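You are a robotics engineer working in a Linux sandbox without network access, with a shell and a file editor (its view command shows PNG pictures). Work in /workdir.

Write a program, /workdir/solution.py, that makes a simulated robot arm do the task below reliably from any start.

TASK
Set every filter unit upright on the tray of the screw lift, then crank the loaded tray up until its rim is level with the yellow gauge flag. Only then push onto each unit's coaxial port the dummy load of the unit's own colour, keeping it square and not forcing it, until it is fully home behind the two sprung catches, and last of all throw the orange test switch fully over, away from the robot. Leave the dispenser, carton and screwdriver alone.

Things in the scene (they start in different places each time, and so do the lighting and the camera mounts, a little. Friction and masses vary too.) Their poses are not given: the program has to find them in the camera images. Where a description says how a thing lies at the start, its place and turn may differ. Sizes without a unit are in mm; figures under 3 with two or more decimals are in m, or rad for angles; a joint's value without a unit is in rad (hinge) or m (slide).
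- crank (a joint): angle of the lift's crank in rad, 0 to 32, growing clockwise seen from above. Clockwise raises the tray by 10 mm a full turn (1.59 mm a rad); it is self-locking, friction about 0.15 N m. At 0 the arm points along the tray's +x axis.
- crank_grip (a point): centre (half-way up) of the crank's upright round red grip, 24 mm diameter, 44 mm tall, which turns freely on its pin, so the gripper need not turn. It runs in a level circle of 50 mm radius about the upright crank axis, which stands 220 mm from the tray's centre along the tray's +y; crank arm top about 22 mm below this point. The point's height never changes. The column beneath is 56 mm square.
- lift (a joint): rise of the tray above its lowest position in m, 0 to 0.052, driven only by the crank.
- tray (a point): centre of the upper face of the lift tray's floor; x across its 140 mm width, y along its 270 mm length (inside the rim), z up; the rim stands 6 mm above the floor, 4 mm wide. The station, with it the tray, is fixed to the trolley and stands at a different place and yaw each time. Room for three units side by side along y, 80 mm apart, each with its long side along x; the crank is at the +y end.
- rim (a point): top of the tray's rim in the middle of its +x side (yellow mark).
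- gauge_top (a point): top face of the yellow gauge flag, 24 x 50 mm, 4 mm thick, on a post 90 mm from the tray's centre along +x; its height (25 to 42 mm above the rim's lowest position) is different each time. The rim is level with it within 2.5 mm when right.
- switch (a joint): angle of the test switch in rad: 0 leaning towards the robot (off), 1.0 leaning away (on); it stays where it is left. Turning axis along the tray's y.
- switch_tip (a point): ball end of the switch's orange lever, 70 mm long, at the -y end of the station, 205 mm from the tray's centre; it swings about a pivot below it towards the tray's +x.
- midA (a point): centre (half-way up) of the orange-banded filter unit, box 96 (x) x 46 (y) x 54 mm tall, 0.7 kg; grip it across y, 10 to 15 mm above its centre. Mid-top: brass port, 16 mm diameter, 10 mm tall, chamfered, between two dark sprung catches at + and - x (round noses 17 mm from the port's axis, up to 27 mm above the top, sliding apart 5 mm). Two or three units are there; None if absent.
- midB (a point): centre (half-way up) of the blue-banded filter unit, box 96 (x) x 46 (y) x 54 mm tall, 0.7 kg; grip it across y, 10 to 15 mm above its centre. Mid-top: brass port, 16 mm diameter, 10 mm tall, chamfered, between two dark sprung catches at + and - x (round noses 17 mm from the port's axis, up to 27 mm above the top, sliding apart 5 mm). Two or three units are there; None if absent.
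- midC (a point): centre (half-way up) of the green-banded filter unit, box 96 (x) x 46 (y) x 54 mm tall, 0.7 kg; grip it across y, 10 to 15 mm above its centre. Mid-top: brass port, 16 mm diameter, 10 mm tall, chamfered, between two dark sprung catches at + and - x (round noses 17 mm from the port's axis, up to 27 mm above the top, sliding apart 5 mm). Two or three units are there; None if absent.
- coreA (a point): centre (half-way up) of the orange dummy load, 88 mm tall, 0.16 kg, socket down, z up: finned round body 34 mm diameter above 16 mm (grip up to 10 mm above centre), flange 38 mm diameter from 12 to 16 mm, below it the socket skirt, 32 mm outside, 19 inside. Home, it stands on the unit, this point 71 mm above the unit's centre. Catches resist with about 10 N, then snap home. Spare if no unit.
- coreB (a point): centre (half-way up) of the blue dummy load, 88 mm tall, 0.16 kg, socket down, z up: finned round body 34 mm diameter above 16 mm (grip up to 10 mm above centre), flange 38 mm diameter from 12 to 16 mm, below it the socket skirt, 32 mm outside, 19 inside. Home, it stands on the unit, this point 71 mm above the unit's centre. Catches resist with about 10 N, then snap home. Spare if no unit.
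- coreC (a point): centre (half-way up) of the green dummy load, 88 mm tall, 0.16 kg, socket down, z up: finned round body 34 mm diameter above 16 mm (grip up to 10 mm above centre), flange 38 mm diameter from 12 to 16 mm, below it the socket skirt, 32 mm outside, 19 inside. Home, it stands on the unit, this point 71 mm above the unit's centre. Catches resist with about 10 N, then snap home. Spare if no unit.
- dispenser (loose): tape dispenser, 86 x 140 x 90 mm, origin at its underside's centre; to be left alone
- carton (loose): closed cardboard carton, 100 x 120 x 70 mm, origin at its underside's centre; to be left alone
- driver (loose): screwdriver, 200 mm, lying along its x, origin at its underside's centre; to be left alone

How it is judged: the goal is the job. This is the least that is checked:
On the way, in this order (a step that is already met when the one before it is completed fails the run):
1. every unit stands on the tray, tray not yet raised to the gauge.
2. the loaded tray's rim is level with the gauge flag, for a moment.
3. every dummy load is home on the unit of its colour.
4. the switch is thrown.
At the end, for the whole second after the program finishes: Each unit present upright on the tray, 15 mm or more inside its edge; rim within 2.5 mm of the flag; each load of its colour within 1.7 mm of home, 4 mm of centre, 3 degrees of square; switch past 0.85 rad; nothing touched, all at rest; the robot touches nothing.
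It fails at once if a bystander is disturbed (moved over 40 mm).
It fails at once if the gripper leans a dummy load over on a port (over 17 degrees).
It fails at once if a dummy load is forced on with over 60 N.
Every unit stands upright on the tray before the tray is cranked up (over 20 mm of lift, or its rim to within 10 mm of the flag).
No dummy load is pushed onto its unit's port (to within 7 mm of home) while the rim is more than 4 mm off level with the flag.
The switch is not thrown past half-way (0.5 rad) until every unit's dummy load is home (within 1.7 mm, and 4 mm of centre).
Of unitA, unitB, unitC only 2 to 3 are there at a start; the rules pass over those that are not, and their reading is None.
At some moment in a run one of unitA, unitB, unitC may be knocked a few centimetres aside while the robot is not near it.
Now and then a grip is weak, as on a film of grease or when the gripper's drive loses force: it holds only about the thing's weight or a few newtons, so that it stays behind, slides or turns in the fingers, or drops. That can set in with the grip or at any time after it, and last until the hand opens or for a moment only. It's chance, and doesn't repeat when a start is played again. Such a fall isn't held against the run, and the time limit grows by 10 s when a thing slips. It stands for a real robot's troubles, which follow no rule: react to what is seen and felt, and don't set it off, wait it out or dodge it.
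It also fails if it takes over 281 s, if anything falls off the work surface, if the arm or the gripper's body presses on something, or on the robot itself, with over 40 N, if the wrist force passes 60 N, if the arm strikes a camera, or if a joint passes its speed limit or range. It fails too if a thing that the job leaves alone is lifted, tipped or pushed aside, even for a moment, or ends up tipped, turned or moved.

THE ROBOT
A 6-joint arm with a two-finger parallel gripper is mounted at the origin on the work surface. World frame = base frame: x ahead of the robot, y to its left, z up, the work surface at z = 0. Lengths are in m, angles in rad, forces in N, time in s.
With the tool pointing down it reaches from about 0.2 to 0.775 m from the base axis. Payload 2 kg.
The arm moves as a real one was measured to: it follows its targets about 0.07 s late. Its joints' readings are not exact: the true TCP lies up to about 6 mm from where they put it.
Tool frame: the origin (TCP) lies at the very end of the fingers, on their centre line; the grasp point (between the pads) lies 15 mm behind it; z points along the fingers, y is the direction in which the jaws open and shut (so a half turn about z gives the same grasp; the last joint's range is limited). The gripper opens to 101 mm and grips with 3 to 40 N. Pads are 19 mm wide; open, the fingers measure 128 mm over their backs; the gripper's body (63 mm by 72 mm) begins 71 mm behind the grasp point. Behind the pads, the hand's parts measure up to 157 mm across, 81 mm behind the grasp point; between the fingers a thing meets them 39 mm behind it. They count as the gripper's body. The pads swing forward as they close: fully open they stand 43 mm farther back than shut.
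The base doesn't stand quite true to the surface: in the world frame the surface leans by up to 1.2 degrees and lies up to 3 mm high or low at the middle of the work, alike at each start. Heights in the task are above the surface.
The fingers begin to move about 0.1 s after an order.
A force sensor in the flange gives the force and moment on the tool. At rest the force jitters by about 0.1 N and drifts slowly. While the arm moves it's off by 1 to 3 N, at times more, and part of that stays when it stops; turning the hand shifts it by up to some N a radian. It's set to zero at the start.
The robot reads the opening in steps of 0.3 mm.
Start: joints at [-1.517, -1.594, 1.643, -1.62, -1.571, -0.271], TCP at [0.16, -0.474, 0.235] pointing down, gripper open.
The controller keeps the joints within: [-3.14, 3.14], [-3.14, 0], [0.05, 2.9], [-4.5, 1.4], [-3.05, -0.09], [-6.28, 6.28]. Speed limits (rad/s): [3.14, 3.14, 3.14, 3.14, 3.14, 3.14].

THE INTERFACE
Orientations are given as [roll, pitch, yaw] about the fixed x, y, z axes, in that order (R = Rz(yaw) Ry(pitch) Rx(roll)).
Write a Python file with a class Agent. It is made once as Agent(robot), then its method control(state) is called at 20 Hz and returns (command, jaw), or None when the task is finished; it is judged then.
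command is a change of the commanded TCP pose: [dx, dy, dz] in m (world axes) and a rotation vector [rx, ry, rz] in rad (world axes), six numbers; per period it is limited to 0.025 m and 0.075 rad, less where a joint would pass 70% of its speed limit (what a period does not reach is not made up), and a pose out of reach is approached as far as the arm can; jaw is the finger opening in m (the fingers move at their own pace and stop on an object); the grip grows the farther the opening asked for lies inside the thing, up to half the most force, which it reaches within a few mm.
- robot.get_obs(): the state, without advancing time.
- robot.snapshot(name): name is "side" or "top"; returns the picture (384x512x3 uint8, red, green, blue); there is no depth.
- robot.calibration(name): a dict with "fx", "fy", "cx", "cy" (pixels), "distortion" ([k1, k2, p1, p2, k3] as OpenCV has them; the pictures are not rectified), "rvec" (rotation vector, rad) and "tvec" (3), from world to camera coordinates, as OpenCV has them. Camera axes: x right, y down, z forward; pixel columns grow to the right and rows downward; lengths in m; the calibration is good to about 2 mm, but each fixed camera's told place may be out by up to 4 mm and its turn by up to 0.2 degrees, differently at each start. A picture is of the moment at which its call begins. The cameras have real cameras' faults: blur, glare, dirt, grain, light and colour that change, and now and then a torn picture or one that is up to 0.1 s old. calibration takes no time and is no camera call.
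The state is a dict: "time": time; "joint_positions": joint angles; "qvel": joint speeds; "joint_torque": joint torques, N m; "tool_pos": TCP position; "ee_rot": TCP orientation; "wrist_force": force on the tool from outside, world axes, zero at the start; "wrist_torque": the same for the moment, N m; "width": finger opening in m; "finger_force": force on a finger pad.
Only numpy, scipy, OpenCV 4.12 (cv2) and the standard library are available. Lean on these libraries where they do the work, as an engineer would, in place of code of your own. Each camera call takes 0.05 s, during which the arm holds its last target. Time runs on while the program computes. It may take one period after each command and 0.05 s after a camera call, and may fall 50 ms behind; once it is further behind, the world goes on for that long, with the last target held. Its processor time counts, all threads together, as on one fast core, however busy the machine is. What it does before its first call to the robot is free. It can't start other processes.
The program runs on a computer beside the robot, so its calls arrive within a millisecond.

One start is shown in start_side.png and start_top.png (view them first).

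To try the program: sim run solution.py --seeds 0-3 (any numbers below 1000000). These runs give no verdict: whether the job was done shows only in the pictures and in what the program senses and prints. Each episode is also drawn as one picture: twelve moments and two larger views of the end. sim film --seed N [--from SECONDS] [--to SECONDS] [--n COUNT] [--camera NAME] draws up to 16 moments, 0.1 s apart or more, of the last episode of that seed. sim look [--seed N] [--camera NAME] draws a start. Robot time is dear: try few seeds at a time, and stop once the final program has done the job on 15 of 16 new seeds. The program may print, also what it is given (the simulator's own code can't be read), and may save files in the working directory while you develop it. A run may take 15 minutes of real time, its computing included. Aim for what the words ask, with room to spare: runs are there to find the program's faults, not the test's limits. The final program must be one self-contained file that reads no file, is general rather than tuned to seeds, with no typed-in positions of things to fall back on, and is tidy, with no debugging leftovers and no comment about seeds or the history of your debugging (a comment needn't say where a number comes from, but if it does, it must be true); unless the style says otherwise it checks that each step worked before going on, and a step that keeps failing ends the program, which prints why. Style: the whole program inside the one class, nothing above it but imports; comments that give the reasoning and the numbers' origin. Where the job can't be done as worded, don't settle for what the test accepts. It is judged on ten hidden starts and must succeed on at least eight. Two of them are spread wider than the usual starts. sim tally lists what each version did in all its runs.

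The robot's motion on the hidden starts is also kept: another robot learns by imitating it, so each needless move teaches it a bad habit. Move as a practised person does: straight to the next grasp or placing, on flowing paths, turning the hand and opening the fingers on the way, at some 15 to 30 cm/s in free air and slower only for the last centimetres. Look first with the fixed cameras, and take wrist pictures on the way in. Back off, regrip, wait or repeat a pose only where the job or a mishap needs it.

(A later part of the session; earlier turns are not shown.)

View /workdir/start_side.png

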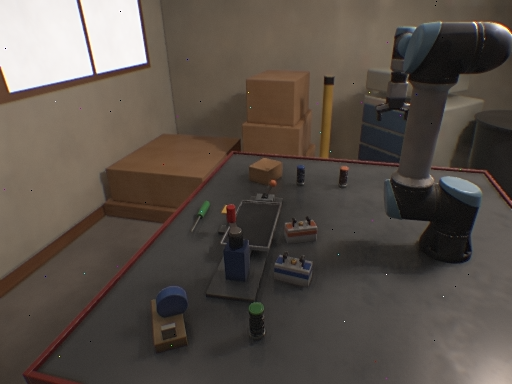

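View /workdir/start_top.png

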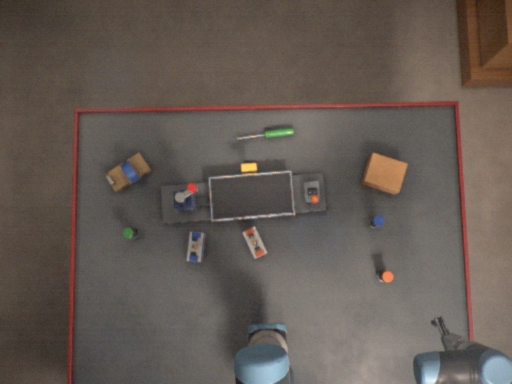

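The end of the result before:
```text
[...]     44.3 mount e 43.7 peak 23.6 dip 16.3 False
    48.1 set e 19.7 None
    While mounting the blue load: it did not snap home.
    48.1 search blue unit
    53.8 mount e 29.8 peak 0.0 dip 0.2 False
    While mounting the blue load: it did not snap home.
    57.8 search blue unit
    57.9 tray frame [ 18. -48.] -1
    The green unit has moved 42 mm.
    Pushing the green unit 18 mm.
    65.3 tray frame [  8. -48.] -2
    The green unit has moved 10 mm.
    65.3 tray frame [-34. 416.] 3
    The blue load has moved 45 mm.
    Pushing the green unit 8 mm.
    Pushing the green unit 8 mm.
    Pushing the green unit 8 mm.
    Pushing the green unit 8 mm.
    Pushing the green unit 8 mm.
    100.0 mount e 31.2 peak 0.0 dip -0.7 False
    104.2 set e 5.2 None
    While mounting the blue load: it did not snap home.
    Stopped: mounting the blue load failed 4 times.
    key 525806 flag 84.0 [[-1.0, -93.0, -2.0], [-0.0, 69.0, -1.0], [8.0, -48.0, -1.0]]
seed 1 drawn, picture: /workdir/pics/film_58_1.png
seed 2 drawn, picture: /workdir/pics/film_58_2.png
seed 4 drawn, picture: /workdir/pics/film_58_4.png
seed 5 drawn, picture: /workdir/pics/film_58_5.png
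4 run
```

```bash
cd /workdir && cat -n solution.py | sed -n 1,540p
```

```bash
cd /workdir && cat tail.py inj.py ed.py show.py; ls pics d | head -100; sim tally | tail -30
```

```text
     1	import itertools
     2	from collections import deque
     3	from types import SimpleNamespace
     4	
     5	import cv2
     6	import numpy as np
     7	from scipy.spatial import cKDTree
     8	from scipy.spatial.transform import Rotation
     9	from scipy.special import expit
    10	
    11	
    12	class Agent:
    13	    """Loads the lift, cranks it level with the flag, mounts the dummy loads and throws the switch.
    14	
    15	    The job is one generator that yields a command per period. Each step returns None, or a few
    16	    words on what went wrong, and is then tried again. The top camera gives places; heights, the
    17	    crank's axis and the end of each push are felt. All lengths are in the bench frame: the world
    18	    frame tilted so that z is the height above the work surface. A pose is (x, y, yaw).
    19	    """
    20	
    21	    DT = 0.05
    22	    TRIES = 4
    23	
    24	    # The work surface in the world frame, alike at each start: a plane fitted to six fingertip
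    25	    # touches spread over the bench (it misses none by more than 0.5 mm).
    26	    LEAN = (-0.00834, -0.00284, 0.0)
    27	    SURFACE_Z = -0.0043
    28	
    29	    # Heights of the station's parts, measured by touch; FLOOR is the tray's with the crank at 0.
    30	    FLOOR, GRIP_TOP, HUB_TOP, BALL_TOP = 0.045, 0.202, 0.158, 0.111
    31	
    32	    # From the task's description; places on the station are in the tray's frame.
    33	    RIM, TRAY_HALF, EDGE_MARGIN = 0.006, (0.070, 0.135), 0.015
    34	    FLAG_X, FLAG_RISE = 0.090, (0.025, 0.042)
    35	    CRANK_Y, CRANK_RADIUS, GRIP_WIDTH, LIFT_PER_RAD = 0.220, 0.050, 0.024, 0.010 / (2 * np.pi)
    36	    SWITCH_Y = -0.205
    37	    UNIT_HALF, UNIT_WIDTH, UNIT_HEIGHT, CATCH_HEIGHT = (0.048, 0.023), 0.046, 0.054, 0.027
    38	    LOAD_WIDTH, LOAD_HEIGHT = 0.034, 0.088
    39	    FINGER = 0.0135  # thickness: 128 mm over the backs at 101 mm of opening
    40	
    41	    # Places along the tray in the order of filling. The forearm hides the tray on the -y side of
    42	    # the hand, so filling from +y keeps the units already set in view. Three units are shifted
    43	    # 10 mm from the crank, whose grip can swing to within 158 mm of the tray's centre.
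    44	    SLOTS = {2: (0.045, -0.045), 3: (0.070, -0.010, -0.090)}
    45	
    46	    # Height of the TCP above the underside of the thing gripped. The pads' middle is 15 mm above
    47	    # the TCP and swings up by another 6.5 mm at a unit's width and 3.7 mm at a load's (measured
    48	    # by touch), so these grip 12.5 mm and 9.7 mm above the centres, as the task advises.
    49	    UNIT_HANG, LOAD_HANG = 0.018, 0.035
    50	
    51	    # The arm gives 7 to 30 N/mm on contact and reacts 0.1 s late, which makes about 1 N for each
    52	    # mm/s: where a contact may come unexpectedly, CREEP keeps it well under the 60 N allowed.
    53	    STIFFNESS, CREEP = 12000.0, 0.035
    54	
    55	    # Hues in the plane of picture()'s two colour channels, in degrees, measured in pictures.
    56	    HUES = {"orange": 43, "blue": -107, "green": 153, "red": 27}
    57	
    58	    # Things as the top camera sees them: flat layers (height, shape()'s size), the highest first.
    59	    # A unit has catches, port, coloured patches (sized from pictures), top and three side layers.
    60	    UNIT = ((0.078, (0.017, 0.028, 0.008)), (0.062, (0.008,)), (0.054, (0.029, 0.047, 0.014)),
    61	            *((z, (0, 0.048, 0.023)) for z in (0.054, 0.044, 0.030, 0.0)))
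    62	    LOADED_UNIT = ((0.142, (0.017,)), (0.115, (0.017,)), (0.085, (0.017,))) + UNIT
    63	    LOAD = ((0.088, (0.017,)), (0.050, (0.017,)), (0.014, (0.019,)))
    64	    FALLEN_LOAD = ((0.025, (0, 0.036, 0.011)), (0.017, (0, 0.036, 0.017)))
    65	    TRAY = ((0.006, (0, 0.070, 0.135)), (0.006, (0, 0.074, 0.139)))
    66	    GRIP = ((0.202, (0.012,)), (0.165, (0.012,)))
    67	    # The round blue cap on the wrist, from the TCP up; sized from pictures of the arm.
    68	    WRIST_CAP = ((0.385, (0.035,)), (0.355, (0.037,)))
    69	
    70	    def __init__(self, robot):
    71	        self.robot = robot
    72	        self.lean = Rotation.from_rotvec(self.LEAN)
    73	        self.origin = np.array([0, 0, self.SURFACE_Z])
    74	        # The top camera's distortion is about 0.1 pixel over the bench, so a pinhole will do.
    75	        cal = robot.calibration("top")
    76	        lens = np.array([[cal["fx"], 0, cal["cx"]], [0, cal["fy"], cal["cy"]], [0, 0, 1]])
    77	        rot = Rotation.from_rotvec(cal["rvec"])
    78	        self.camera = lens @ np.c_[(rot * self.lean).as_matrix(), rot.apply(self.origin) + cal["tvec"]]
    79	        self.eye = -np.linalg.solve(self.camera[:, :3], self.camera[:, 3])
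    80	        self.forces = deque(maxlen=6)
    81	        self.sightings, self.units, self.loads = [], [], {}
    82	        self.pos = self.rot = self.jaw = None  # as commanded
    83	        self.held = None
    84	        self.remedies_left = 6  # enough for an x and a y push for each unit
    85	        self.job = self.run()
    86	
    87	    def control(self, state):
    88	        self.tcp = self.lean.inv().apply(state["tool_pos"] - self.origin)
    89	        self.tcp_rot = self.lean.inv() * Rotation.from_euler("xyz", state["ee_rot"])
    90	        self.width, self.pad_force = state["width"], state["finger_force"]
    91	        self.forces.append(np.r_[state["wrist_force"], state["wrist_torque"]])
    92	        if self.pos is None:
    93	            self.pos, self.rot, self.jaw = self.tcp, self.tcp_rot, self.width
    94	        for unit in self.units:  # time since last seen in which it could have been knocked
    95	            unit.unwatched += self.DT * (np.linalg.norm(unit.pose[:2] - self.tcp[:2]) > 0.15)
    96	        try:
    97	            return next(self.job), self.jaw
    98	        except StopIteration:
    99	            print("Finished.")
   100	        except RuntimeError as why:
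   101	            print(f"Stopped: {why}.")
   102	        return None
   103	
   104	    # ---------------------------------------------------------------- the job
   105	
   106	    def run(self):
   107	        self.survey()
   108	        for slot in self.SLOTS[len(self.units)]:
   109	            # From -y to +y, the way the arm comes in.
   110	            unit = min((unit for unit in self.units if unit.slot is None), key=lambda unit: unit.pose[1])
   111	            unit.slot = slot
   112	            yield from self.persist(f"setting the {unit.colour} unit on the tray", self.set_unit, unit)
   113	        yield from self.persist("feeling the flag's height", self.feel_flag)
   114	        yield from self.persist("cranking the tray up", self.raise_tray)
   115	        for unit in self.mounting_order():
   116	            yield from self.persist(f"mounting the {unit.colour} load", self.mount_load, unit)
   117	        yield from self.persist("throwing the switch", self.throw_switch)
   118	        self.look(self.units)
   119	        yield from self.tidy()
   120	        for unit in self.units:
   121	            margin = np.min(self.TRAY_HALF - np.abs(self.from_tray(self.outline(unit.pose, *self.UNIT_HALF))))
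   122	            if margin < self.EDGE_MARGIN:
   123	                raise RuntimeError(f"the {unit.colour} unit could be got only {margin * 1e3:.0f} mm inside the rim")
   124	
   125	    def persist(self, what, step, *args):
   126	        for _ in range(self.TRIES):
   127	            yield from self.tidy()
   128	            trouble = yield from step(*args)
   129	            if not trouble:
   130	                return
   131	            print(f"While {what}: {trouble}.")
   132	        raise RuntimeError(f"{what} failed {self.TRIES} times")
   133	
   134	    def survey(self):
   135	        image = self.picture(3)
   136	        self.sight_hand(image, trust=0.02)  # in the picture's corner, so only a first estimate
   137	        self.tray = self.find_tray(image)
   138	        angle = self.find_crank(image)
   139	        if angle is None:
   140	            raise RuntimeError("the crank's grip is not to be seen")
   141	        self.crank = (angle + 0.5) % (2 * np.pi) - 0.5  # in its first turn; 0 may read just below 0
   142	        self.flag = self.FLOOR + self.RIM + self.FLAG_RISE[1]  # the most it can be, until felt
   143	        for colour in ("orange", "blue", "green"):
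   144	            unit = SimpleNamespace(name=f"{colour} unit", colour=colour, layers=self.UNIT, lost=False,
   145	                                   slot=None, placed=False, set_at=None, unwatched=0.0)
   146	            unit.pose = self.find(image, unit)
   147	            if unit.pose is not None:
   148	                self.units.append(unit)
   149	        if len(self.units) < 2:
   150	            raise RuntimeError("fewer than two filter units are to be seen")
   151	        for unit in self.units:  # a spare load is merely part of the clutter
   152	            load = SimpleNamespace(name=f"{unit.colour} load", colour=unit.colour, layers=self.LOAD, lost=False)
   153	            load.pose = self.find(image, load)
   154	            if load.pose is None:
   155	                raise RuntimeError(f"the {load.name} is not to be seen")
   156	            self.loads[unit.colour] = load
   157	        self.clutter = self.find_clutter(image)
   158	
   159	    def set_unit(self, unit):
   160	        trouble = yield from self.pick(unit, self.UNIT_WIDTH, self.UNIT_HANG)
   161	        if trouble:
   162	            return trouble
   163	        slot = np.r_[self.on_tray(0, unit.slot), self.tray[2]]
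   164	        for _ in range(self.TRIES):
   165	            yield from self.search_lost()
   166	            if self.room(slot, unit, self.UNIT_WIDTH, self.floor + self.UNIT_HANG) < self.FINGER + 0.009:
   167	                yield from self.set_down(unit.pose)
   168	                return "a knocked unit is in its place"
   169	            trouble = yield from self.set_down(slot, watch=self.near(slot))
   170	            if trouble != "moved":
   171	                break
   172	        unit.placed = not trouble
   173	        return trouble
   174	
   175	    def feel_flag(self):
   176	        """Touches the flag: the side camera's view of it is coarse and often barred by the crank."""
   177	        for unit in self.units:  # one that landed oddly is looked at before the tray rises
   178	            unit.lost |= np.isinf(unit.unwatched)
   179	        yield from self.tidy()
   180	        lowest, highest = np.add(self.FLAG_RISE, self.FLOOR + self.RIM)
   181	        spot = self.to_arm(self.on_tray(self.FLAG_X - 0.003, 0))
   182	        yield from self.travel([*spot, highest + 0.004], self.hand(self.tray[2]), jaw=0.0, end_speed=0.025)
   183	        trouble = yield from self.press(3.0, lowest - 0.005, 0.025)
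   184	        if trouble or self.contact_z > highest + 0.003:
   185	            return trouble or "something was felt above it"
   186	        self.flag = self.contact_z
   187	        return None
   188	
   189	    def raise_tray(self):
   190	        # The fingertips stay 9 mm or more above the crank's arm and hub.
   191	        goal = [*self.to_arm(self.grip_place()), self.HUB_TOP + 0.009]
   192	        trouble = yield from self.travel(goal, self.hand(self.tray[2]), jaw=0.052)
   193	        if not trouble:
   194	            trouble = yield from self.close(self.GRIP_WIDTH, comply=True)
   195	        if not trouble:
   196	            trouble = yield from self.wind((self.flag - self.RIM - self.FLOOR) / self.LIFT_PER_RAD)
   197	        yield from self.release(0.046)
   198	        if trouble:  # the count gives the whole turns, the picture the rest
   199	            yield from self.stand_clear(self.on_tray(0, self.CRANK_Y), self.HUB_TOP, 0.07)
   200	            seen = self.find_crank(self.picture(3))
   201	            if seen is not None:
   202	                self.crank += self.wrap(seen - self.crank, 2 * np.pi)
   203	        return trouble
   204	
   205	    def wind(self, goal):
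   206	        """Turns the crank to an angle. Force along the crank's arm means that the circle is off
   207	        centre, so the centre gives way to it. While the grip stays between the 19 mm pads, the
   208	        angle is right to 0.2 rad, which is 0.3 mm of lift."""
   209	        centre = self.pos[:2] - self.CRANK_RADIUS * self.heading(self.tray[2] - self.crank)
   210	        rate = 0.0
   211	        while abs(goal - self.crank) > 1e-6:
   212	            left = goal - self.crank
   213	            rate = min(rate + 3.0 * self.DT, 3.6, np.sqrt(12.0 * abs(left)))  # 3.6 rad/s is 18 cm/s
   214	            spoke = (self.tcp[:2] - centre) / np.linalg.norm(self.tcp[:2] - centre)
   215	            centre += spoke * np.clip(3e-5 * self.side_force() @ spoke, -5e-4, 5e-4)
   216	            self.crank += np.clip(left, -rate * self.DT, rate * self.DT)
   217	            yield self.step([*(centre + self.CRANK_RADIUS * self.heading(self.tray[2] - self.crank)), self.pos[2]])
   218	            if self.width < self.GRIP_WIDTH - 0.004:
   219	                return "the grip slipped out of the fingers"
   220	            if np.linalg.norm(self.side_force()) > 28:  # turning takes under 10 N
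   221	                return "the crank jammed"
   222	        return None
   223	
   224	    def mounting_order(self):
   225	        def length(order):
   226	            stops = [self.tcp[:2]]
   227	            for unit in order:
   228	                stops += [self.loads[unit.colour].pose[:2], unit.pose[:2]]
   229	            return np.linalg.norm(np.diff(stops + [self.on_tray(0, self.SWITCH_Y)], axis=0), axis=1).sum()
   230	
   231	        return min(itertools.permutations(self.units), key=length)
   232	
   233	    def mount_load(self, unit):
   234	        load = self.loads[unit.colour]
   235	        trouble = yield from self.pick(load, self.LOAD_WIDTH, self.LOAD_HANG)
   236	        if trouble:
   237	            return trouble
   238	        home = self.floor + self.UNIT_HEIGHT + self.LOAD_HANG
   239	        for _ in range(self.TRIES):
   240	            yield from self.search_lost()
   241	            # With the jaws across the unit, as when it was set down, the pads have centred both
   242	            # alike; along the unit the catches guide the load.
   243	            rot = self.hand(self.roomiest_yaw(unit.pose, unit, home))
   244	            spot = self.port(unit) - rot.apply(self.in_hand)[:2]
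   245	            trouble = yield from self.travel([*spot, home + self.CATCH_HEIGHT + 0.003], rot,
   246	                                             watch=self.near(unit.pose), end_speed=0.03)
   247	            if trouble != "moved":
   248	                break
   249	        if trouble in (None, "blocked"):
   250	            # 26 N is well above the catches' 10 N. In a weak grip the load slides up about 5 mm,
   251	            # until the hand's links meet its cap and push it home.
< truncated lines 252-307 >
...                                      watch=self.near(pose), creep=0.04 * (spare < 0.012))
   308	            if trouble != "moved":
   309	                break
   310	        else:
   311	            return "it would not stay put"
   312	        if not trouble:
   313	            trouble = yield from self.close(width, thing)
   314	        if trouble:
   315	            thing.lost = True
   316	            yield from self.release(jaw)
   317	            return trouble
   318	        # The pads centre the thing between them; along them it lies where the camera saw it.
   319	        off = self.rot.inv().apply([*(self.to_arm(thing.pose[:2]) - self.tcp[:2]), 0])
   320	        self.in_hand, self.hang = off * (1, 0, 0), hang
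   321	        return None
   322	
   323	    def close(self, width, thing=None, comply=False):
   324	        self.jaw = width - 0.010  # far enough inside for the full grip
   325	        yield self.step(self.pos)
   326	        self.zero, self.held, self.held_width, firm = self.forces[-1], thing, width, 0
   327	        for count in range(40):
   328	            give = np.clip(4e-5 * self.side_force(), -6e-4, 6e-4) * comply
   329	            yield self.step(self.pos + (*give, 0))
   330	            if count == 0:  # the arm is still and the fingers are yet to arrive: a free moment
   331	                self.look(self.things(), at_rest=True)
   332	            if self.width < width - 0.005:
   333	                return "the fingers closed on nothing"
   334	            firm = firm + 1 if self.pad_force > 1 and self.width < width + 0.003 else 0
   335	            if firm == 3:
   336	                return None
   337	        return "the fingers got no square hold"
   338	
   339	    def release(self, jaw):
   340	        self.held, self.jaw = None, jaw
   341	        yield self.step(self.pos)
   342	        self.look(self.things(), at_rest=True)
   343	        for _ in range(20):
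   344	            if self.width > jaw - 0.008:
   345	                break
   346	            yield self.step(self.pos)
   347	
   348	    def dropped(self):
   349	        if self.held and self.width < self.held_width - 0.005:
   350	            self.held.lost, self.held = True, None
   351	            return True
   352	        return False
   353	
   354	    def set_down(self, pose, watch=()):
   355	        """Stands the held thing at a pose, creeping over the 25 mm that it may have slid down."""
   356	        thing, rot = self.held, self.hand(pose[2])
   357	        if not thing:
   358	            return "dropped"
   359	        level = self.ground(pose) + self.hang
   360	        spot = self.to_arm(pose[:2]) - rot.apply(self.in_hand)[:2]
   361	        trouble = yield from self.travel([*spot, level + 0.003], rot, watch=watch, creep=0.02, end_speed=0.018)
   362	        if trouble in (None, "blocked"):
   363	            trouble = yield from self.press(7.0, level - 0.012, 0.018)
   364	        if trouble in ("moved", "dropped"):
   365	            return trouble
   366	        thing.pose, thing.set_at = np.array(pose), self.tcp[:2]
   367	        error = abs(self.contact_z - level)
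   368	        thing.unwatched = 0.0 if error < 0.005 else np.inf  # a slip may have shifted it
   369	        yield from self.release(self.held_width + 0.016)
   370	        thing.lost = bool(trouble) or error > 0.03
   371	        return "it did not land at the right height" if thing.lost else None
   372	
   373	    # ---------------------------------------------------------------- after a knock or a fall
   374	
   375	    def search_lost(self):
   376	        for thing in self.things():
   377	            if thing.lost and thing is not self.held:
   378	                yield from self.search(thing)
   379	
   380	    def search(self, thing):
   381	        """Looks over the whole bench, first with the arm clear of the thing's last known place, then
   382	        of where the arm is now (a dropped thing lies there), then from further and further off."""
   383	        for place, radius in ((thing.pose[:2], 0.09), (self.tcp[:2], 0.13), (thing.pose[:2], 0.2),
   384	                              (self.tcp[:2], 0.25)):
   385	            yield from self.stand_clear(place, self.UNIT_HEIGHT, radius)
   386	            image = self.picture(3)
   387	            is_load = thing.layers in (self.LOAD, self.FALLEN_LOAD)
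   388	            for thing.layers in (self.FALLEN_LOAD, self.LOAD) if is_load else (thing.layers,):
   389	                pose = self.find(image, thing)
   390	                if pose is not None:
   391	                    self.update(thing, pose)
   392	                    self.look([other for other in self.things() if other is not thing], image=image)
   393	                    return
   394	        raise RuntimeError(f"the {thing.name} is nowhere to be seen in a state to be picked up")
   395	
   396	    def stand_clear(self, place, height, radius):
   397	        """Goes to the nearest spot from which the arm hides no part of a circle."""
   398	        ring = np.array([place + radius * self.heading(angle) for angle in np.arange(0, 6.2, 0.5)] + [place])
   399	        if not (self.upright() and self.in_view(ring, height, self.pos).all()):
   400	            level = max(self.pos[2], 0.15)
   401	            spots = np.mgrid[0.2:0.7:0.04, -0.52:0.53:0.04].reshape(2, -1).T
   402	            spots = spots[np.abs(np.linalg.norm(spots, axis=1) - 0.5) < 0.2]  # in easy reach
   403	            spots = spots[np.argsort(np.linalg.norm(spots - self.pos[:2], axis=1))]
   404	            spot = next((spot for spot in spots if self.in_view(ring, height, np.r_[spot, level]).all()), spots[-1])
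   405	            level = max(level, self.clear_height([spot])[0])
   406	            yield from self.travel([*spot, level], self.hand(self.tray[2]))
   407	        for _ in range(3):
   408	            yield self.step(self.pos)
   409	        self.pos, self.rot = self.tcp, self.tcp_rot  # in case the controller cut a command short
   410	
   411	    def tidy(self):
   412	        yield from self.search_lost()
   413	        while remedy := self.next_remedy():
   414	            self.remedies_left -= 1
   415	            yield from remedy()
   416	            yield from self.search_lost()
   417	
   418	    def next_remedy(self):
   419	        """The most needed remedy that the hand has room for, or None. A unit on the tray is put back
   420	        if it is near the rim or in the way of the next; the next unit is pushed lengthwise out of
   421	        a place too tight for the fingers."""
   422	        wanted = []
   423	        high = np.subtract(self.TRAY_HALF, self.EDGE_MARGIN + 0.0005)
   424	        low = -high
   425	        for unit in self.units:
   426	            if unit.slot is not None and not unit.placed:
   427	                low[1] = unit.slot + self.UNIT_HALF[1] + self.FINGER + 0.011
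   428	                wanted += self.ways_out(unit)
   429	        for unit in (unit for unit in self.units if unit.placed):
   430	            edge = self.from_tray(self.outline(unit.pose, *self.UNIT_HALF))
   431	            back = (0, unit.slot) - self.from_tray(unit.pose)
   432	            for axis in (0, 1):
   433	                excess = (low - edge.min(axis=0) if back[axis] > 0 else edge.max(axis=0) - high)[axis]
   434	                if excess > 0:
   435	                    bearing = self.tray[2] + axis * np.pi / 2 + np.pi * (back[axis] < 0)
   436	                    wanted.append((excess, self.plan_slide(unit) or self.plan_push(unit, axis, bearing, abs(back[axis]))))
   437	        possible = [(need, remedy) for need, remedy in wanted if remedy and self.remedies_left]
   438	        return max(possible, key=lambda pair: pair[0])[1] if possible else None
   439	
   440	    def ways_out(self, unit):
   441	        level = self.ground(unit.pose) + self.UNIT_HANG
   442	        if self.room(unit.pose, unit, self.UNIT_WIDTH, level) > self.FINGER + 0.004:
   443	            return []
   444	        ways, points = [], self.obstacles(unit)
   445	        for bearing, distance in itertools.product(unit.pose[2] + np.array([0, np.pi]), np.arange(0.015, 0.1, 0.01)):
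   446	            there = unit.pose + np.r_[distance * self.heading(bearing), 0]
   447	            x, y = ((points[points[:, 2] > level, :2] - unit.pose[:2]) @ self.turn(bearing)).T
   448	            free = not np.any((x > 0.04) & (x < distance + 0.06) & (np.abs(y) < 0.02))
   449	            if free and self.room(there, unit, self.UNIT_WIDTH, level, points) > self.FINGER + 0.012:
   450	                ways.append((-distance, self.plan_push(unit, 0, bearing, distance)))
   451	        return ways
   452	
   453	    def plan_slide(self, unit):
   454	        """Sliding a unit back to its place by its near end, or None if the fingers have no room. The
   455	        hand leans 25 degrees towards the robot, which clears the catches and a mounted load."""
   456	        here = np.r_[unit.pose[:2], self.tray[2] + self.wrap(unit.pose[2] - self.tray[2], np.pi)]
   457	        there = np.r_[self.on_tray(0, unit.slot), self.tray[2]]
   458	        gap = min(self.room(pose - np.r_[back * self.heading(pose[2]), 0], unit, self.UNIT_WIDTH, self.floor + 0.013)
   459	                  for pose in (here, there) for back in (0.025, 0.045))
   460	        if gap < self.FINGER + 0.008 or not self.ground(here):
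   461	            return None
   462	
   463	        def grip(pose):  # the pads' middle, 21.5 mm behind the TCP, is 18 mm from the end and 33 mm up
   464	            rot = self.hand(pose[2] + np.pi, np.radians(25))
   465	            pads = np.r_[self.to_arm(pose[:2]) - 0.03 * self.heading(pose[2]), self.floor + 0.033]
   466	            return pads + rot.apply([0, 0, 0.0215]), rot
   467	
   468	        def slide():
   469	            print(f"Sliding the {unit.name} back to its place.")
   470	            jaw = self.UNIT_WIDTH + min(gap - self.FINGER, 0.02)
   471	            trouble = yield from self.travel(*grip(here), jaw=jaw, creep=0.04)
   472	            if not trouble:
   473	                trouble = yield from self.close(self.UNIT_WIDTH, unit)
   474	            if not trouble:  # 1 mm up undoes the pads' downward swing as they closed
   475	                goal, rot = grip(there)
   476	                trouble = yield from self.follow([self.pos + (0, 0, 0.001), goal + (0, 0, 0.001)], [0.02, 0.05],
   477	                                                 rot, (1, 2), spin_rate=0.4)
   478	                unit.pose = there
   479	            unit.lost, unit.set_at, unit.unwatched = bool(trouble), None, np.inf
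   480	            yield from self.release(self.UNIT_WIDTH + 0.012)
   481	
   482	        return slide
   483	
   484	    def plan_push(self, unit, axis, bearing, distance):
   485	        """Pushing an end (axis 0) or a side (axis 1) of a unit, or None if the hand has no room. The
   486	        push is just above the rim, since a unit moved by its top tips and jams, and with two
   487	        spread fingers, which square the unit up. The hand leans back to clear a mounted load."""
   488	        ahead = np.r_[self.heading(bearing), 0]
   489	        # `lead` is how far ahead of the TCP the fingers touch, measured in pushes.
   490	        tilt, jaw, lead = ((0.1, 0.016, 0.0145), (0.35, 0.040, 0.006))[axis]
   491	        extent = np.max((unit.pose[:2] - self.outline(unit.pose, *self.UNIT_HALF)) @ ahead[:2])
   492	        start = np.r_[unit.pose[:2], self.ground(unit.pose) + 0.012] - ahead * (extent + lead + 0.007)
   493	        stroke = distance + extent - self.UNIT_HALF[axis] + 0.007
   494	        points = self.obstacles(unit) - start
   495	        (behind, aside), rise = (points[:, :2] @ self.turn(bearing + np.pi)).T, points[:, 2]
   496	        # The fingers are under 40 mm thick, the body, from 86 mm up, 72 mm at most.
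   497	        depth = rise * np.tan(tilt) + np.where(rise < 0.07, 0.02, 0.04)
   498	        breadth = jaw / 2 + np.where(rise < 0.035, self.FINGER + 0.002, 0.032)
   499	        if distance < 0.0025 or np.any((rise > -0.003) & (behind > -lead) & (behind < depth) & (np.abs(aside) < breadth)):
   500	            return None
   501	
   502	        def push():
   503	            print(f"Pushing the {unit.name} {distance * 1e3:.0f} mm.")
   504	            origin = np.r_[self.to_arm(start[:2]), start[2]]
   505	            if not (yield from self.travel(origin, self.hand(bearing + np.pi, tilt), jaw=jaw, creep=0.04)):
   506	                self.zero = self.forces[-1]
   507	                # Over 22 N is more than three units weigh: it is stuck.
   508	                while (left := stroke - (self.pos - origin) @ ahead) > 1e-6 and np.linalg.norm(self.side_force()) < 22:
   509	                    yield self.step(self.pos + ahead * min(left, self.CREEP * self.DT))
   510	                yield self.step(self.pos)
   511	                yield from self.follow([self.pos - 0.006 * ahead], [0.06])
   512	            for thing in self.near(unit.pose):
   513	                thing.lost = True
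   514	            yield from self.stand_clear(unit.pose[:2], self.ground(unit.pose) + self.UNIT_HEIGHT, 0.14)
   515	            self.look(self.things())
   516	
   517	        return push
   518	
   519	    def stand_up(self, load):
   520	        """Grips a fallen load with the hand leaning 20 degrees towards its cap, and stands it on a
   521	        free spot with the hand leaning 70 degrees the other way."""
   522	        print(f"Standing the {load.name} up.")
   523	        lean = np.radians(20)
   524	        rot = self.hand(load.pose[2], lean)
   525	        # The pads' middle, 19 mm behind the TCP, goes 5 mm above the load's axis to spare the tips.
   526	        pads = np.r_[self.to_arm(load.pose[:2]), self.ground(load.pose) + 0.022]
   527	        across = self.room(load.pose, load, self.LOAD_WIDTH, pads[2] - 0.018)
   528	        if across < self.FINGER + 0.003:
   529	            raise RuntimeError(f"the {load.name} has fallen where the fingers have no room")
   530	        trouble = yield from self.travel(pads + rot.apply([0, 0, 0.019]), rot, creep=0.02,
   531	                                         jaw=self.LOAD_WIDTH + min(across - self.FINGER, 0.027))
   532	        if not trouble:
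   533	            trouble = yield from self.close(self.LOAD_WIDTH, load)
   534	        if not trouble:
   535	            self.hang = 0.045  # the body's middle is 52 mm from the socket, less 19 mm * sin(lean)
   536	            place, bearing = self.free_spot(load)
   537	            # Turn about the vertical to that bearing, and swing the cap up.
   538	            upright = (Rotation.from_euler("yz", [-np.pi / 2, bearing])
   539	                       * Rotation.from_euler("z", -load.pose[2]) * self.rot)
   540	            route = [[*self.pos[:2], 0.24], [*place, 0.24], [*place, self.hang + 0.012]]
```

```text


import pickle, traceback
Base = Agent
class Tap:
    def __init__(s, r, a): s.r = r; s.a = a
    def __getattr__(s, n): return getattr(s.r, n)
    def snapshot(s, n):
        im = s.r.snapshot(n); s.a.pics.append((s.a.t, n, s.a.tcp.copy(), im)); return im
class Agent(Base):
    def __init__(s, r):
        s.log = []; s.pics = []; s.notes = []; s.raw = r; s.t = 0
        Base.__init__(s, Tap(r, s))
        s.key = '%06d' % int(abs(r.calibration('top')['tvec'][2]) * 1e8 % 1e6)
    def fit(s, im, layers, pose, base, *a, **k):
        o = Base.fit(s, im, layers, pose, base, *a, **k)
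        n = [n for n in ('UNIT','LOADED_UNIT','LOAD','FALLEN_LOAD','TRAY','GRIP','WRIST_CAP') if getattr(s, n) is layers][0]
        s.notes.append((s.t, n, np.array(pose), o, base)); return o
    def update(s, th, pose):
        if s.differs(th, pose): print('%.1f' % s.t, 'tray frame', np.round(s.from_tray(pose) * 1e3), round(np.degrees(s.wrap(pose[2] - s.tray[2], np.pi))))
        return Base.update(s, th, pose)
    def search(s, th):
        print('%.1f' % s.t, 'search', th.name); yield from Base.search(s, th)
    def snapped_home(s, home):
        h, f = np.array(s.trace).T; a = h - s.contact_z; ok = Base.snapped_home(s, home)
        print('%.1f mount e %.1f peak %.1f dip %.1f' % (s.t, (s.contact_z - home) * 1e3, f[(a > .004) & (a < .022)].max(initial=0), f[(a > 0) & (a < .004)].min(initial=99)), ok); return ok
    def set_down(s, pose, watch=()):
        r = yield from Base.set_down(s, pose, watch)
        e = (getattr(s, 'contact_z', 0) - s.ground(pose) - s.hang) * 1e3
        if r or abs(e) > 1.5: print('%.1f set e %.1f' % (s.t, e), r)
        return r
    def control(s, st):
        s.t = st['time']
        try: out = Base.control(s, st)
        except Exception: print(traceback.format_exc()); out = None
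        g, names = s.job, []
        while g is not None and hasattr(g, 'gi_code'): names.append(g.gi_code.co_name); g = g.gi_yieldfrom
        s.log.append(dict(st, cmd=s.pos.copy(), tcp=s.tcp, jaw=s.jaw, tag='/'.join(names[2:])))
        if out is None or (np.linalg.norm(st['wrist_force']) > 38):
            end = {n: s.raw.snapshot(n) for n in ('top', 'side')} if out is None else {}
            pickle.dump(dict(log=s.log, pics=s.pics, notes=s.notes, end=end, cal={n: s.raw.calibration(n) for n in ('top', 'side')}), open('/workdir/d/r%s.pkl' % s.key, 'wb'))
            print('key', s.key, 'flag %.1f' % (s.flag * 1e3), [np.round(np.r_[s.from_tray(u.pose) * 1e3, np.degrees(s.wrap(u.pose[2] - s.tray[2], np.pi))]).tolist() for u in s.units])
        return out

Dev = Agent
class Agent(Dev):
    done = None
    def control(s, st):
        out = Dev.control(s, st)
        if out is None: return None
        if s.done is None: s.done = {'unit': 1, 'crank': 1}; s.until = 0
        tag = s.log[-1]['tag']; k = None
        if s.held and 'travel' in tag and np.linalg.norm(s.tcp[:2] - s.held.pose[:2]) > .04 and s.held.layers is not s.FALLEN_LOAD: k = s.held.name[-4:]
        if 'wind' in tag and s.crank > 8: k = 'crank'
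        if k and k not in s.done: s.done[k] = 1; s.until = s.t + .2; print('%.1f INJECT' % s.t, k)
        return (out[0], s.jaw + .03) if s.t < s.until else out
s=open('solution.py').read()
def R(a,b,n=1):
    global s
    assert s.count(a)==n,(a,s.count(a)); s=s.replace(a,b)
def W(): open('solution.py','w').write(s)
import pickle,sys,numpy as np
np.set_printoptions(precision=1,suppress=True,linewidth=220)
o=pickle.load(open(f'd/r{sys.argv[1]}.pkl','rb'));a=sys.argv[2:]
for t0,t1,k in zip(a[::3],a[1::3],a[2::3]):
    L=[l for l in o['log'] if float(t0)<=l['time']<=float(t1)];z=L[0]
    for l in L[::int(k)]:
        m=l['wrist_torque']-z['wrist_torque']
        print('%.2f'%l['time'],l['tag'][-22:],l['tcp']*1e3,'F',l['wrist_force']-z['wrist_force'],'side',np.array([-m[1],m[0]])/.22,'w %.1f pad %.1f'%(l['width']*1e3,l['finger_force']))
    print()
d:
a.png
fallen0.pkl
fallen1.pkl
fu248562.pkl
fu525806.pkl
fu876562.pkl
mside0.png
mside1.png
mtop0.png
mtop1.png
p0.pkl
p1.pkl
p10.pkl
p11.pkl
p12.pkl
p13.pkl
p14.pkl
p15.pkl
p16.pkl
p17.pkl
p18.pkl
p19.pkl
p2.pkl
p3.pkl
p4.pkl
p5.pkl
p6.pkl
p7.pkl
p8.pkl
p9.pkl
r117437.pkl
r163826.pkl
r171528.pkl
r248562.pkl
r525806.pkl
r571571.pkl
r844910.pkl
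r857367.pkl
r876562.pkl
side0.png
side1.png
survey0.pkl
survey1.pkl
top0.png
top1.png

pics:
film_22_0.png
film_22_1.png
film_24_0.png
film_32_1.png
film_32_2.png
film_32_3.png
film_32_4.png
film_32_5.png
film_32_6.png
film_32_7.png
film_32_8.png
film_33_1.png
film_35_1.png
film_35_6.png
film_41_0.png
film_46_0.png
film_46_3.png
film_46_6.png
film_46_7.png
film_46_8.png
film_50_3.png
film_50_6.png
film_50_7.png
film_50_8.png
film_54_1.png
film_54_2.png
film_54_5.png
film_54_7.png
film_58_1.png
film_58_2.png
film_58_4.png
film_58_5.png
look_1.png
look_2.png
part_0_0.png
part_1_0.png
part_2_8.png
part_3_7.png
versions 1-2: 20 runs
version 3, survey.py: 2 runs, on seeds 0-1; peak wrist force 39 N, highest fall 0 mm, largest shift of a thing to be left alone 0 mm
version 4, dev.py: 1 runs, on seeds 0; peak wrist force 0 N, highest fall 0 mm, largest shift of a thing to be left alone 0 mm
version 5, dev.py: 1 runs, on seeds 0; peak wrist force 22 N, highest fall 0 mm, largest shift of a thing to be left alone 0 mm
version 6, dev.py: 8 runs, on seeds 1-8; peak wrist force 61 N, highest fall 0 mm, largest shift of a thing to be left alone 0 mm
version 7, dev.py: 1 runs, on seeds 1; peak wrist force 62 N, highest fall 0 mm, largest shift of a thing to be left alone 0 mm
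version 8, dev.py: 2 runs, on seeds 1,6; peak wrist force 4 N, highest fall 124 mm, largest shift of a thing to be left alone 0 mm
version 9, dev.py: 5 runs, on seeds 0,3,6-8; peak wrist force 0 N, highest fall 0 mm, largest shift of a thing to be left alone 0 mm
version 10, dev.py: 1 runs, on seeds 0; peak wrist force 21 N, highest fall 0 mm, largest shift of a thing to be left alone 0 mm
version 11, dev.py: 5 runs, on seeds 0,3,6-8; peak wrist force 21 N, highest fall 1 mm, largest shift of a thing to be left alone 0 mm
version 12, dev.py: 4 runs, on seeds 3,6-8; peak wrist force 62 N, highest fall 1 mm, largest shift of a thing to be left alone 0 mm
version 13, dev.py: 4 runs, on seeds 1-2,5,7; peak wrist force 26 N, highest fall 120 mm, largest shift of a thing to be left alone 0 mm
version 14, dev.py: 4 runs, on seeds 1-2,4-5; peak wrist force 36 N, highest fall 90 mm, largest shift of a thing to be left alone 27 mm
The program as it stands hasn't run.
```

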